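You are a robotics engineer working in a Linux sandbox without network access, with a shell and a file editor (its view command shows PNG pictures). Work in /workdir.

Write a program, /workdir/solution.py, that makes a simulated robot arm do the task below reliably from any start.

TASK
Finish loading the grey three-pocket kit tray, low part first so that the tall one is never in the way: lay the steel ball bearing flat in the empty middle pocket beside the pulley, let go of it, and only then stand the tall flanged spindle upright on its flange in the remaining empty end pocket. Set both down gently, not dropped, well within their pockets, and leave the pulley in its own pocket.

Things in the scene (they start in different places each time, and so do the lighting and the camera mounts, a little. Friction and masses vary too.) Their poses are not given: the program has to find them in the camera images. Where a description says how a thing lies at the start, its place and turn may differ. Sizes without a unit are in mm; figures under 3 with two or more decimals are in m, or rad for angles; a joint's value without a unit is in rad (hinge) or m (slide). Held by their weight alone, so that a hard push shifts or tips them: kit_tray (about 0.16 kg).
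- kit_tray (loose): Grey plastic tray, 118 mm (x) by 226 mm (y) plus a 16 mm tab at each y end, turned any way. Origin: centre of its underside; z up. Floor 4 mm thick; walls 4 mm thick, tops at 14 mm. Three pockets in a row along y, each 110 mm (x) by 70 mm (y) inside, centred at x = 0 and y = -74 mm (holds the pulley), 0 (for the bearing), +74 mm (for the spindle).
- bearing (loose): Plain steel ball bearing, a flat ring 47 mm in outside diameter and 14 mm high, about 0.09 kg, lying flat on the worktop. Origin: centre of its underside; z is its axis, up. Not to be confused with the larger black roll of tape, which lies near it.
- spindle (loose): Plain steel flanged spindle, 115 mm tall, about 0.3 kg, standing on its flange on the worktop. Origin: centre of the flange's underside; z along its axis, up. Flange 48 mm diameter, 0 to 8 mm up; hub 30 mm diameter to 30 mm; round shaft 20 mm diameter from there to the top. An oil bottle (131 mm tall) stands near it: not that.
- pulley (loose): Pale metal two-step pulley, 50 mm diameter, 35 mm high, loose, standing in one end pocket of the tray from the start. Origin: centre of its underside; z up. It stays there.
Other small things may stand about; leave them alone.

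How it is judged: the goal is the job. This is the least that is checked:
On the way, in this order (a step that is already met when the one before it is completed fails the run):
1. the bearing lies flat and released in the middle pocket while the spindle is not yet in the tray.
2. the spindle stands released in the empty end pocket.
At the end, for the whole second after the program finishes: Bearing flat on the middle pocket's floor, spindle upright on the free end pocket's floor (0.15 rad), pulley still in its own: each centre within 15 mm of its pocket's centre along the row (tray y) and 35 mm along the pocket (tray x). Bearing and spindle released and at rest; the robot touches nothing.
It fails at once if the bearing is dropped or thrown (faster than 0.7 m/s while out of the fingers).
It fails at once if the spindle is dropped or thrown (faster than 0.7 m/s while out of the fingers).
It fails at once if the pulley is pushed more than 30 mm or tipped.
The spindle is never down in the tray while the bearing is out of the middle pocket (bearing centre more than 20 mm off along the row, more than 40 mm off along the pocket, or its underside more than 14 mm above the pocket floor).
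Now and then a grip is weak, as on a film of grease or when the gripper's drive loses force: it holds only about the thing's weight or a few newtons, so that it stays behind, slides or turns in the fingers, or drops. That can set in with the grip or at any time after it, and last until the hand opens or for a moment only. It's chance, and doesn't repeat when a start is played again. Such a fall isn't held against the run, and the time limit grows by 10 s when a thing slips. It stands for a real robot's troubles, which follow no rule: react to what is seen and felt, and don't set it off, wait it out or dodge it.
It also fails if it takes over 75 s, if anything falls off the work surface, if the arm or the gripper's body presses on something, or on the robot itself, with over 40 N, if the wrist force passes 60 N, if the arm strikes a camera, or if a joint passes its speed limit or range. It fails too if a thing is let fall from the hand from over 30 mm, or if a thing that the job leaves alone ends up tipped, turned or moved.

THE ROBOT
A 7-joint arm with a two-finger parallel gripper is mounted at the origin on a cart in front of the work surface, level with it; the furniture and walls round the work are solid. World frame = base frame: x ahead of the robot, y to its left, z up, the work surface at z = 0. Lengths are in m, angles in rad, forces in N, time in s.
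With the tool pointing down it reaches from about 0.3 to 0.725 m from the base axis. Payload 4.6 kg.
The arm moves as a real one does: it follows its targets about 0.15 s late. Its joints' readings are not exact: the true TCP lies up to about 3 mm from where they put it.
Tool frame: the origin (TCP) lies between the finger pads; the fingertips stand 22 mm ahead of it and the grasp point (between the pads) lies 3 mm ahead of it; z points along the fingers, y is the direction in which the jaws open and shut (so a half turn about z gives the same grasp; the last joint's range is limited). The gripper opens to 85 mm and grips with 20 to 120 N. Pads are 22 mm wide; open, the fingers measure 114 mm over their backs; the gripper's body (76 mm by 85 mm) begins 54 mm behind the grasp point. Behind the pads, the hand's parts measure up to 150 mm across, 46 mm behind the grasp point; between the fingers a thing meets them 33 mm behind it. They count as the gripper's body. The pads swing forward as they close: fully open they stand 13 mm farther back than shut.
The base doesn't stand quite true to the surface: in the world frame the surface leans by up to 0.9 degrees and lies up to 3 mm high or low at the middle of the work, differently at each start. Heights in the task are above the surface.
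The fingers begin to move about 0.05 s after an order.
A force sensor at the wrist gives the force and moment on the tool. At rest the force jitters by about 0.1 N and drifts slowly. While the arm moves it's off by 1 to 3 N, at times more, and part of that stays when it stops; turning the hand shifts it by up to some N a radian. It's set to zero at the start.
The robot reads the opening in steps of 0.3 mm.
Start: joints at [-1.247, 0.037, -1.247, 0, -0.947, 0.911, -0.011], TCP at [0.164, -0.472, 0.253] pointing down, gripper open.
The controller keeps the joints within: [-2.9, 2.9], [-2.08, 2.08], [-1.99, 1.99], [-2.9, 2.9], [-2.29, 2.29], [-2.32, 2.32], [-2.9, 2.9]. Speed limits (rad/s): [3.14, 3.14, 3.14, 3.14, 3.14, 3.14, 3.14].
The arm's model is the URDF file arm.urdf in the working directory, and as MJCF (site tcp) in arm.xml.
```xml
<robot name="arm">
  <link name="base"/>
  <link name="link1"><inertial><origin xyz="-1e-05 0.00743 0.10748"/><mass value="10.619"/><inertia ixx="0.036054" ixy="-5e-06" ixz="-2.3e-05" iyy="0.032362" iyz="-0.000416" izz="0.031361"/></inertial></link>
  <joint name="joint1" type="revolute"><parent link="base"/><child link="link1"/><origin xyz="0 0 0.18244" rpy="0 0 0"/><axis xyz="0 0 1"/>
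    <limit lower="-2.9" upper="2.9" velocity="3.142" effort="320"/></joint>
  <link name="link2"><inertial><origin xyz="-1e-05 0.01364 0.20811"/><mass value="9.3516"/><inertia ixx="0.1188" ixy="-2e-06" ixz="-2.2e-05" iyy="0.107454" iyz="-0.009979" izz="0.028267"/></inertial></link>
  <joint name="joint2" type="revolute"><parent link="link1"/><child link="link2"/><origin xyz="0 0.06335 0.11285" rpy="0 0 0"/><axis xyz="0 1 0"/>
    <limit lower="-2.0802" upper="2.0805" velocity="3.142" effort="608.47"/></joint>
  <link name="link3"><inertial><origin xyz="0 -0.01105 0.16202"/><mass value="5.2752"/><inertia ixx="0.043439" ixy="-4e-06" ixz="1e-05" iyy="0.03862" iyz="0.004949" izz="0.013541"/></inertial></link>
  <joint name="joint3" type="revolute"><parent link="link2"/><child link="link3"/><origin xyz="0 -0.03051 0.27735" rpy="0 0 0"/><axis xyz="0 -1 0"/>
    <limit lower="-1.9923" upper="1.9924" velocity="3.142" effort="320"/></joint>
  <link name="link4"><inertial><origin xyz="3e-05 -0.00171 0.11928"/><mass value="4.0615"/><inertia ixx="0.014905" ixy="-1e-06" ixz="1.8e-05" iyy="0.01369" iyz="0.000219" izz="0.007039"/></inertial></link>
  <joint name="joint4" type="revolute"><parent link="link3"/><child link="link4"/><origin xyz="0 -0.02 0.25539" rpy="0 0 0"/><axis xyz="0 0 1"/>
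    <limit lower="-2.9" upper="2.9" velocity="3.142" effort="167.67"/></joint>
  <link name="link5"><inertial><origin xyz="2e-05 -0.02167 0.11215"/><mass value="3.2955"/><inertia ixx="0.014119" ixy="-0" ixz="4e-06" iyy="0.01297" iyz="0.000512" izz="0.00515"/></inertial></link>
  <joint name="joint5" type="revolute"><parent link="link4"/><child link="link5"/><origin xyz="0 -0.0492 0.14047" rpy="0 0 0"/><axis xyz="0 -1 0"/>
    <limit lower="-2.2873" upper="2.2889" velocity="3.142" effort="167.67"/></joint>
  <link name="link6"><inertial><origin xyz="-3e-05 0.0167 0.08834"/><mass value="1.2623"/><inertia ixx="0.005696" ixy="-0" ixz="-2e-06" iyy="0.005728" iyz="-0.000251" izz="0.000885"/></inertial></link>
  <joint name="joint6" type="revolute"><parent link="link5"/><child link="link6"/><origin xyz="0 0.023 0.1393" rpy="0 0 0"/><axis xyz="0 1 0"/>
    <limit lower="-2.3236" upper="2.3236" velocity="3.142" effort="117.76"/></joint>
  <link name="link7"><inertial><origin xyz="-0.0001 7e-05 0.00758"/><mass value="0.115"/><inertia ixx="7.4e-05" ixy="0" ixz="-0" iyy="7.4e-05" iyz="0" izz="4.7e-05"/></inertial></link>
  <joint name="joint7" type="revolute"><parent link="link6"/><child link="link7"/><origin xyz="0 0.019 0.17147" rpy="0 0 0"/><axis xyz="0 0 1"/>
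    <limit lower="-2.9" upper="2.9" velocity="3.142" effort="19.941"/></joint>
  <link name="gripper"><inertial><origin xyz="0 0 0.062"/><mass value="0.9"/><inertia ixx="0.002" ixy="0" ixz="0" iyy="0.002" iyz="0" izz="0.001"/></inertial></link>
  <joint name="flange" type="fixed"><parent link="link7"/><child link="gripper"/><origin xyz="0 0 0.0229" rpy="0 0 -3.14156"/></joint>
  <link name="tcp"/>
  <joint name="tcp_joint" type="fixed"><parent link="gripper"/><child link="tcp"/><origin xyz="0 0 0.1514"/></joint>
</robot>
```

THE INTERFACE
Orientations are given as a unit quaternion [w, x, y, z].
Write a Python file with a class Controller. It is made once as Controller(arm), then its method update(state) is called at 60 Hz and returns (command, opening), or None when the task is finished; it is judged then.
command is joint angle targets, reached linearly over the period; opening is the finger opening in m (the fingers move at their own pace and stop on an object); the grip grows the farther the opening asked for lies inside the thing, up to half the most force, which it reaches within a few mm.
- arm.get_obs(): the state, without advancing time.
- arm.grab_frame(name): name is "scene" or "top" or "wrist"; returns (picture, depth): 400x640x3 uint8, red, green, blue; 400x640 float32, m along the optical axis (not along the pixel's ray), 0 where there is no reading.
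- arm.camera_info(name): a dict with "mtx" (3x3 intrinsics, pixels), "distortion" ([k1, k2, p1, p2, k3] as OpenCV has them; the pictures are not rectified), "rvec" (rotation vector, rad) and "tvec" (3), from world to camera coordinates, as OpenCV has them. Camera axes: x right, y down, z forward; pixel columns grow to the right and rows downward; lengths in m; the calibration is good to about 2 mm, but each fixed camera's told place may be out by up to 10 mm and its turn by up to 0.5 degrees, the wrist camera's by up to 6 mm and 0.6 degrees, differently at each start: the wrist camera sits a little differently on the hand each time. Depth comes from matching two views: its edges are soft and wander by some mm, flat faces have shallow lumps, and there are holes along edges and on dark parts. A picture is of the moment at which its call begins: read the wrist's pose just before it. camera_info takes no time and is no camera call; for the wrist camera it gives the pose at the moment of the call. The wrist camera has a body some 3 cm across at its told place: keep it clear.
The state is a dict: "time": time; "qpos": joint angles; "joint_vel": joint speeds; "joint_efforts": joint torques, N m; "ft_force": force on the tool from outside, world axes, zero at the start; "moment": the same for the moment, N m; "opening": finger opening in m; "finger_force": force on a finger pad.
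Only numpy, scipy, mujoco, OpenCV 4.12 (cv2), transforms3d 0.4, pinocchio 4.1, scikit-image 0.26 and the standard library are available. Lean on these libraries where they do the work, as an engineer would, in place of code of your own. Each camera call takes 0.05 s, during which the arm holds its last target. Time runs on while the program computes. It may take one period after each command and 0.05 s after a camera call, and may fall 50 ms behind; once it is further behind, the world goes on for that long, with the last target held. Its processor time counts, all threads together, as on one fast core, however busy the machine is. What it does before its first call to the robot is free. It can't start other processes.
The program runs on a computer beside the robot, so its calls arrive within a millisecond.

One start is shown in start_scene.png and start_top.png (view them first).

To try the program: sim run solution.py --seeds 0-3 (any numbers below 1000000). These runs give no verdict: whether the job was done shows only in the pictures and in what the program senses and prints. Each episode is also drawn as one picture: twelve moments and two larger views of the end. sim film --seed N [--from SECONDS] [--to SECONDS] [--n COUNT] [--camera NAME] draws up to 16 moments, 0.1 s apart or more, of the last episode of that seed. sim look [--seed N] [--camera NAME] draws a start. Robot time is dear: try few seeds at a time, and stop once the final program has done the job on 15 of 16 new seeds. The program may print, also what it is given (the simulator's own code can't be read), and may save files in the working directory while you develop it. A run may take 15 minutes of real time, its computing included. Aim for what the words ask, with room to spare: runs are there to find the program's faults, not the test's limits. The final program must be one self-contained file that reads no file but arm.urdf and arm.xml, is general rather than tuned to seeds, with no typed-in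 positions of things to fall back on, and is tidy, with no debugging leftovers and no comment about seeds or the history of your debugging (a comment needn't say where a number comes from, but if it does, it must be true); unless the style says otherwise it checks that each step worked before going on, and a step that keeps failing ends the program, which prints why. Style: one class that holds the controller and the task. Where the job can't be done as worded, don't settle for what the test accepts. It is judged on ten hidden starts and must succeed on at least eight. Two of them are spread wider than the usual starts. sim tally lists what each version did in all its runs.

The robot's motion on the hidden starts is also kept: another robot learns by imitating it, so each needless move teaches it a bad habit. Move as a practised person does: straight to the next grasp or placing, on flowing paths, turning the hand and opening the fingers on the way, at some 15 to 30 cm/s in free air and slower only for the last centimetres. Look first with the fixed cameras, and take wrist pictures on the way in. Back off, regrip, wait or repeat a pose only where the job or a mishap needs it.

```bash
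cd /workdir; ls -la; cat arm.xml; sim --help; nproc
```

View /workdir/start_scene.png

View /workdir/start_top.png

```text
total 692
drwxr-xr-x  3 agent agent   4096 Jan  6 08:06 .
drwxr-xr-x 23 root  root    4096 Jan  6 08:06 ..
-rw-r--r--  1 agent agent   3485 Jan  1  1970 arm.urdf
-rw-r--r--  1 agent agent   2422 Jan  1  1970 arm.xml
drwxr-xr-x  2 agent agent   4096 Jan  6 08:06 pics
-rw-r--r--  1 agent agent 343525 Jan  1  1970 start_scene.png
-rw-r--r--  1 agent agent 340934 Jan  1  1970 start_top.png
<mujoco model="arm">
  <compiler angle="radian" eulerseq="XYZ"/>
  <worldbody>
    <body name="link1" pos="0 0 0.18244" euler="0 0 0">
      <joint name="joint1" axis="0 0 1" range="-2.9 2.9" armature="2.44"/>
      <inertial pos="-1e-05 0.00743 0.10748" mass="10.619" fullinertia="0.036054 0.032362 0.031361 -5e-06 -2.3e-05 -0.000416"/>
      <body name="link2" pos="0 0.06335 0.11285" euler="0 0 0">
        <joint name="joint2" axis="0 1 0" range="-2.0802 2.0805" armature="5.05"/>
        <inertial pos="-1e-05 0.01364 0.20811" mass="9.3516" fullinertia="0.1188 0.107454 0.028267 -2e-06 -2.2e-05 -0.009979"/>
        <body name="link3" pos="0 -0.03051 0.27735" euler="0 0 0">
          <joint name="joint3" axis="0 -1 0" range="-1.9923 1.9924" armature="2.29"/>
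          <inertial pos="0 -0.01105 0.16202" mass="5.2752" fullinertia="0.043439 0.03862 0.013541 -4e-06 1e-05 0.004949"/>
          <body name="link4" pos="0 -0.02 0.25539" euler="0 0 0">
            <joint name="joint4" axis="0 0 1" range="-2.9 2.9" armature="4.25"/>
            <inertial pos="3e-05 -0.00171 0.11928" mass="4.0615" fullinertia="0.014905 0.01369 0.007039 -1e-06 1.8e-05 0.000219"/>
            <body name="link5" pos="0 -0.0492 0.14047" euler="0 0 0">
              <joint name="joint5" axis="0 -1 0" range="-2.2873 2.2889" armature="2.46"/>
              <inertial pos="2e-05 -0.02167 0.11215" mass="3.2955" fullinertia="0.014119 0.01297 0.00515 -0 4e-06 0.000512"/>
              <body name="link6" pos="0 0.023 0.1393" euler="0 0 0">
                <joint name="joint6" axis="0 1 0" range="-2.3236 2.3236" armature="0.734"/>
                <inertial pos="-3e-05 0.0167 0.08834" mass="1.2623" fullinertia="0.005696 0.005728 0.000885 -0 -2e-06 -0.000251"/>
                <body name="link7" pos="0 0.019 0.17147" euler="0 0 0">
                  <joint name="joint7" axis="0 0 1" range="-2.9 2.9" armature="0.155"/>
                  <inertial pos="-0.0001 7e-05 0.00758" mass="0.115" fullinertia="7.4e-05 7.4e-05 4.7e-05 0 -0 0"/>
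                  <body name="gripper" pos="0 0 0.0229" euler="0 0 -3.14156">
                    <inertial pos="0 0 0.062" mass="0.9" diaginertia="0.002 0.002 0.001"/>
                    <site name="tcp" pos="0 0 0.1514"/>
                  </body>
                </body>
              </body>
            </body>
          </body>
        </body>
      </body>
    </body>
  </worldbody>
</mujoco>usage: sim [-h] {run,look,film,tally} ...

positional arguments:
  {run,look,film,tally}

options:
  -h, --help            show this help message and exit
4
```

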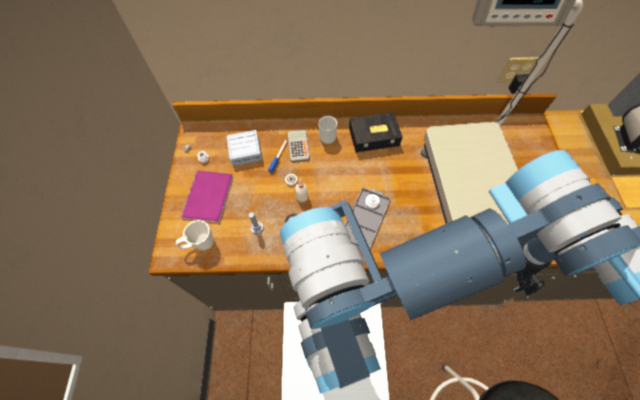

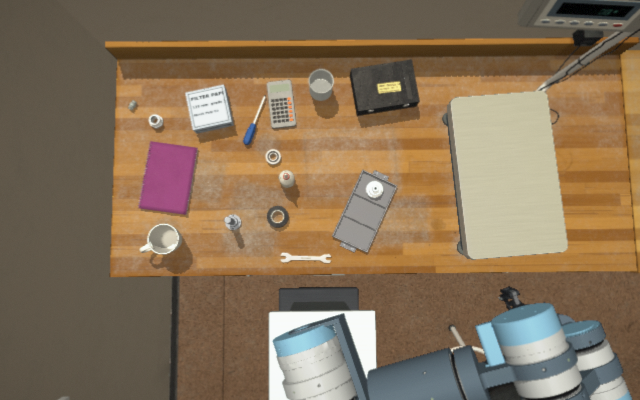

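```bash
cd /workdir; sim run -h; sim look -h; sim film -h; sim tally; ls pics; for s in 1 2 3; do sim look --seed $s --camera top; done; python -V
```

```text
usage: sim run [-h] [--seeds SEEDS] [--film] program

positional arguments:
  program

options:
  -h, --help     show this help message and exit
  --seeds SEEDS
  --film
usage: sim look [-h] [--seed SEED] [--camera CAMERA]

options:
  -h, --help       show this help message and exit
  --seed SEED
  --camera CAMERA
usage: sim film [-h] [--seed SEED] [--from START] [--to STOP] [--n N]
                [--camera CAMERA]

options:
  -h, --help       show this help message and exit
  --seed SEED
  --from START
  --to STOP
  --n N
  --camera CAMERA
no runs yet
picture: /workdir/pics/look_1.png
picture: /workdir/pics/look_2.png
picture: /workdir/pics/look_3.png
Python 3.13.15
```

View /workdir/pics/look_1.png

View /workdir/pics/look_2.png

View /workdir/pics/look_3.png

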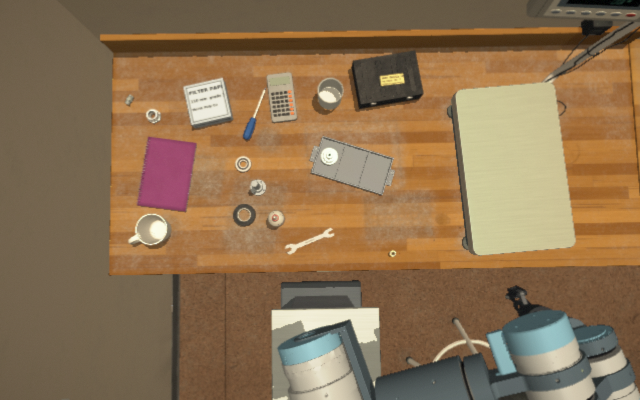

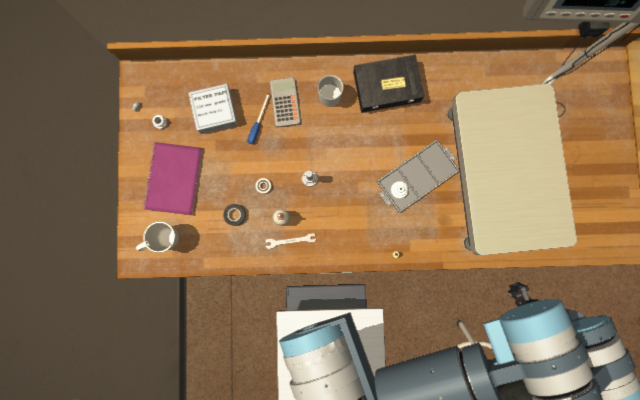

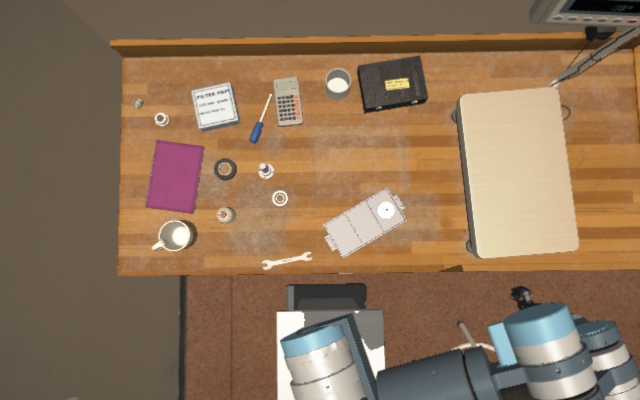

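```bash
cd /workdir; mkdir -p data; cat > probe.py <<'E'
import numpy as np, pickle, os, time
class Controller:
    def __init__(s, arm):
        s.arm=arm
    def update(s, st):
        d={'st':st}
        for n in ['top','scene','wrist']:
            d[n]=(s.arm.camera_info(n),)+tuple(s.arm.grab_frame(n))
        d['top2']=(s.arm.camera_info('top'),)+tuple(s.arm.grab_frame('top'))
        k=len(os.listdir('/workdir/data'))
        pickle.dump(d,open(f'/workdir/data/p{time.time_ns()}.pkl','wb'))
        print(st); print({n:d[n][0] for n in ['top','scene','wrist']})
        return None
E
time sim run probe.py --seeds 0-1; ls data pics
```

```text
seed 0: ran (1.5 s)
  peaks (forces smoothed over 0.04 s; joint_speed as a share of its limit): {'wrist_N': 0.03, 'joint_speed': 0.0}
  printed:
    {'time': 0.0, 'qpos': array([-1.24731542e+00,  3.71699000e-02, -1.24700145e+00,  6.56438668e-05,
           -9.47192424e-01,  9.10656040e-01, -1.12687112e-02]), 'joint_vel': array([-0.00163632, -0.0006645 , -0.00055325,  0.00015066,  0.0008464 ,
            0.00239435,  0.00043044]), 'joint_efforts': array([-1.79576772e-01, -4.99187971e+01,  5.26036234e+01, -2.47314859e+00,
            5.39178929e+00, -2.90487200e-02,  1.22052240e-02]), 'ft_force': array([0., 0., 0.]), 'moment': array([-0.00443973, -0.00287178, -0.00667805]), 'finger_force': 0.0, 'opening': 0.085484}
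    {'top': {'mtx': array([[535.79088458,   0.        , 315.3127144 ],
           [  0.        , 535.79088458, 188.43021774],
           [  0.        ,   0.        ,   1.        ]]), 'distortion': array([0.01177222, 0.        , 0.        , 0.        , 0.        ]), 'rvec': array([ 2.15801086, -2.15929663,  0.11720621]), 'tvec': array([0.04589854, 0.5349001 , 1.56805411])}, 'scene': {'mtx': array([[351.78310856,   0.        , 320.54793746],
           [  0.        , 351.78310856, 199.77090383],
           [  0.        ,   0.        ,   1.        ]]), 'distortion': array([-0.01257174,  0.        ,  0.        ,  0.        ,  0.        ]), 'rvec': array([ 1.89715745, -1.99666433,  0.46001466]), 'tvec': array([0.03848289, 0.45886062, 1.11386155])}, 'wrist': {'mtx': array([[330.63657128,   0.        , 320.76884207],
           [  0.        , 330.63657128, 196.98289807],
           [  0.        ,   0.        ,   1.        ]]), 'distortion': array([0.00651914, 0.        , 0.        , 0.        , 0.        ]), 'rvec': array([-0.51107147,  3.02209383,  0.42926138]), 'tvec': array([0.01600946, 0.44336567, 0.51729715])}}
seed 1: ran (1.5 s)
  peaks (forces smoothed over 0.04 s; joint_speed as a share of its limit): {'wrist_N': 0.04, 'joint_speed': 0.0}
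  printed:
    {'time': 0.0, 'qpos': array([-1.24730109e+00,  3.71893547e-02, -1.24720798e+00,  4.33958111e-05,
           -9.47185231e-01,  9.10708083e-01, -1.13083025e-02]), 'joint_vel': array([-0.00148922, -0.00010496,  0.00168411,  0.00145101,  0.00116818,
            0.0011935 ,  0.00070454]), 'joint_efforts': array([ 5.90723934e-01, -5.02149485e+01,  4.82691656e+01, -2.33502333e+00,
            5.36533720e+00, -8.04699281e-03,  1.19498382e-02]), 'ft_force': array([0., 0., 0.]), 'moment': array([ 0.00658997, -0.01507754,  0.00446084]), 'finger_force': 0.0, 'opening': 0.085484}
    {'top': {'mtx': array([[535.79088458,   0.        , 315.3127144 ],
           [  0.        , 535.79088458, 188.43021774],
           [  0.        ,   0.        ,   1.        ]]), 'distortion': array([0.01177222, 0.        , 0.        , 0.        , 0.        ]), 'rvec': array([ 2.15913881, -2.20060048,  0.09324796]), 'tvec': array([0.04474928, 0.4969956 , 1.57517209])}, 'scene': {'mtx': array([[351.78310856,   0.        , 320.54793746],
           [  0.        , 351.78310856, 199.77090383],
           [  0.        ,   0.        ,   1.        ]]), 'distortion': array([-0.01257174,  0.        ,  0.        ,  0.        ,  0.        ]), 'rvec': array([ 1.94627387, -1.94963867,  0.47816147]), 'tvec': array([0.04685713, 0.49738974, 1.0987203 ])}, 'wrist': {'mtx': array([[330.63657128,   0.        , 320.76884207],
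           [  0.        , 330.63657128, 196.98289807],
           [  0.        ,   0.        ,   1.        ]]), 'distortion': array([0.00651914, 0.        , 0.        , 0.        , 0.        ]), 'rvec': array([-0.51104631,  3.02200854,  0.42961538]), 'tvec': array([0.01601136, 0.44323514, 0.51726161])}}
2 run
data:
p1799222894327099534.pkl
p1799222894361158898.pkl

pics:
look_1.png
look_2.png
look_3.png

real	0m18.795s
user	0m0.072s
sys	0m0.016s
```

```bash
cd /workdir; cat > an.py <<'E'
import numpy as np, pickle, glob, cv2, mujoco
np.set_printoptions(precision=4,suppress=True)
def cloud(info,depth):
    v,u=np.mgrid[:400,:640]
    r=cv2.undistortPoints(np.c_[u.ravel(),v.ravel()].astype(np.float32)[:,None],info['mtx'],info['distortion']).reshape(400,640,2)
    R=cv2.Rodrigues(info['rvec'])[0]
    P=np.dstack([r,np.ones((400,640))])*depth[...,None]
    return (P-info['tvec'])@R
if __name__=='__main__':
  m=mujoco.MjModel.from_xml_path('arm.xml');dd=mujoco.MjData(m)
  for i,f in enumerate(sorted(glob.glob('data/p*.pkl'))):
    d=pickle.load(open(f,'rb'))
    dd.qpos[:]=d['st']['qpos'];mujoco.mj_kinematics(m,dd)
    Rt=dd.site_xmat[0].reshape(3,3);pt=dd.site_xpos[0];print(Rt,pt); print(dd.xpos)
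    for n in ['top','scene','wrist']:
        info,im,dep=d[n];R=cv2.Rodrigues(info['rvec'])[0];c=-R.T@info['tvec'];print(n,c)
        if n=='wrist':print(Rt.T@(c-pt),Rt.T@R.T)
        P=cloud(info,dep)
        z=np.clip((P[...,2]+.02)/.08,0,1) if n!='wrist' else np.clip(dep/1.,0,1)
        col=cv2.applyColorMap((z*255).astype(np.uint8),cv2.COLORMAP_TURBO);col[dep==0]=0
        o=np.vstack([im[...,::-1],col])
        if n=='top': o=cv2.resize(np.vstack([im[40:290,100:500,::-1],col[40:290,100:500]]),None,fx=3,fy=3,interpolation=cv2.INTER_NEAREST)
        cv2.imwrite(f'pics/{n}{i}.png',o)
E
python an.py
```

View /workdir/pics/top1.png

View /workdir/pics/wrist1.png

View /workdir/pics/scene1.png

```text
[[ 0.3285 -0.9445 -0.0001]
 [-0.9445 -0.3285  0.0004]
 [-0.0004 -0.0001 -1.    ]] [ 0.1643 -0.4721  0.2531]
[[ 0.      0.      0.    ]
 [ 0.      0.      0.1824]
 [ 0.0601  0.0201  0.2953]
 [ 0.0344  0.0007  0.5724]
 [ 0.0933 -0.238   0.6447]
 [ 0.0895 -0.3813  0.6844]
 [ 0.1463 -0.4783  0.5989]
 [ 0.1643 -0.4722  0.4274]
 [ 0.1643 -0.4722  0.4045]]
top [0.3507 0.0345 1.6195]
scene [-0.1061  0.0101  1.2006]
wrist [ 0.2024 -0.5329  0.3734]
[ 0.0699 -0.0161 -0.1203] [[ 0.0003 -0.9606 -0.278 ]
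 [ 1.      0.0003 -0.0001]
 [ 0.0002 -0.278   0.9606]]
[[ 0.3286 -0.9445 -0.0002]
 [-0.9445 -0.3286  0.0007]
 [-0.0007 -0.     -1.    ]] [ 0.1642 -0.4721  0.253 ]
[[ 0.      0.      0.    ]
 [ 0.      0.      0.1824]
 [ 0.0601  0.0201  0.2953]
 [ 0.0344  0.0007  0.5724]
 [ 0.0933 -0.238   0.6446]
 [ 0.0895 -0.3814  0.6843]
 [ 0.1463 -0.4783  0.5988]
 [ 0.1643 -0.4722  0.4273]
 [ 0.1643 -0.4722  0.4044]]
top [0.3651 0.0402 1.611 ]
scene [-0.0736  0.0407  1.204 ]
wrist [ 0.2024 -0.5329  0.3733]
[ 0.0699 -0.016  -0.1203] [[ 0.0002 -0.9606 -0.278 ]
 [ 1.      0.0003 -0.0001]
 [ 0.0002 -0.278   0.9606]]
```

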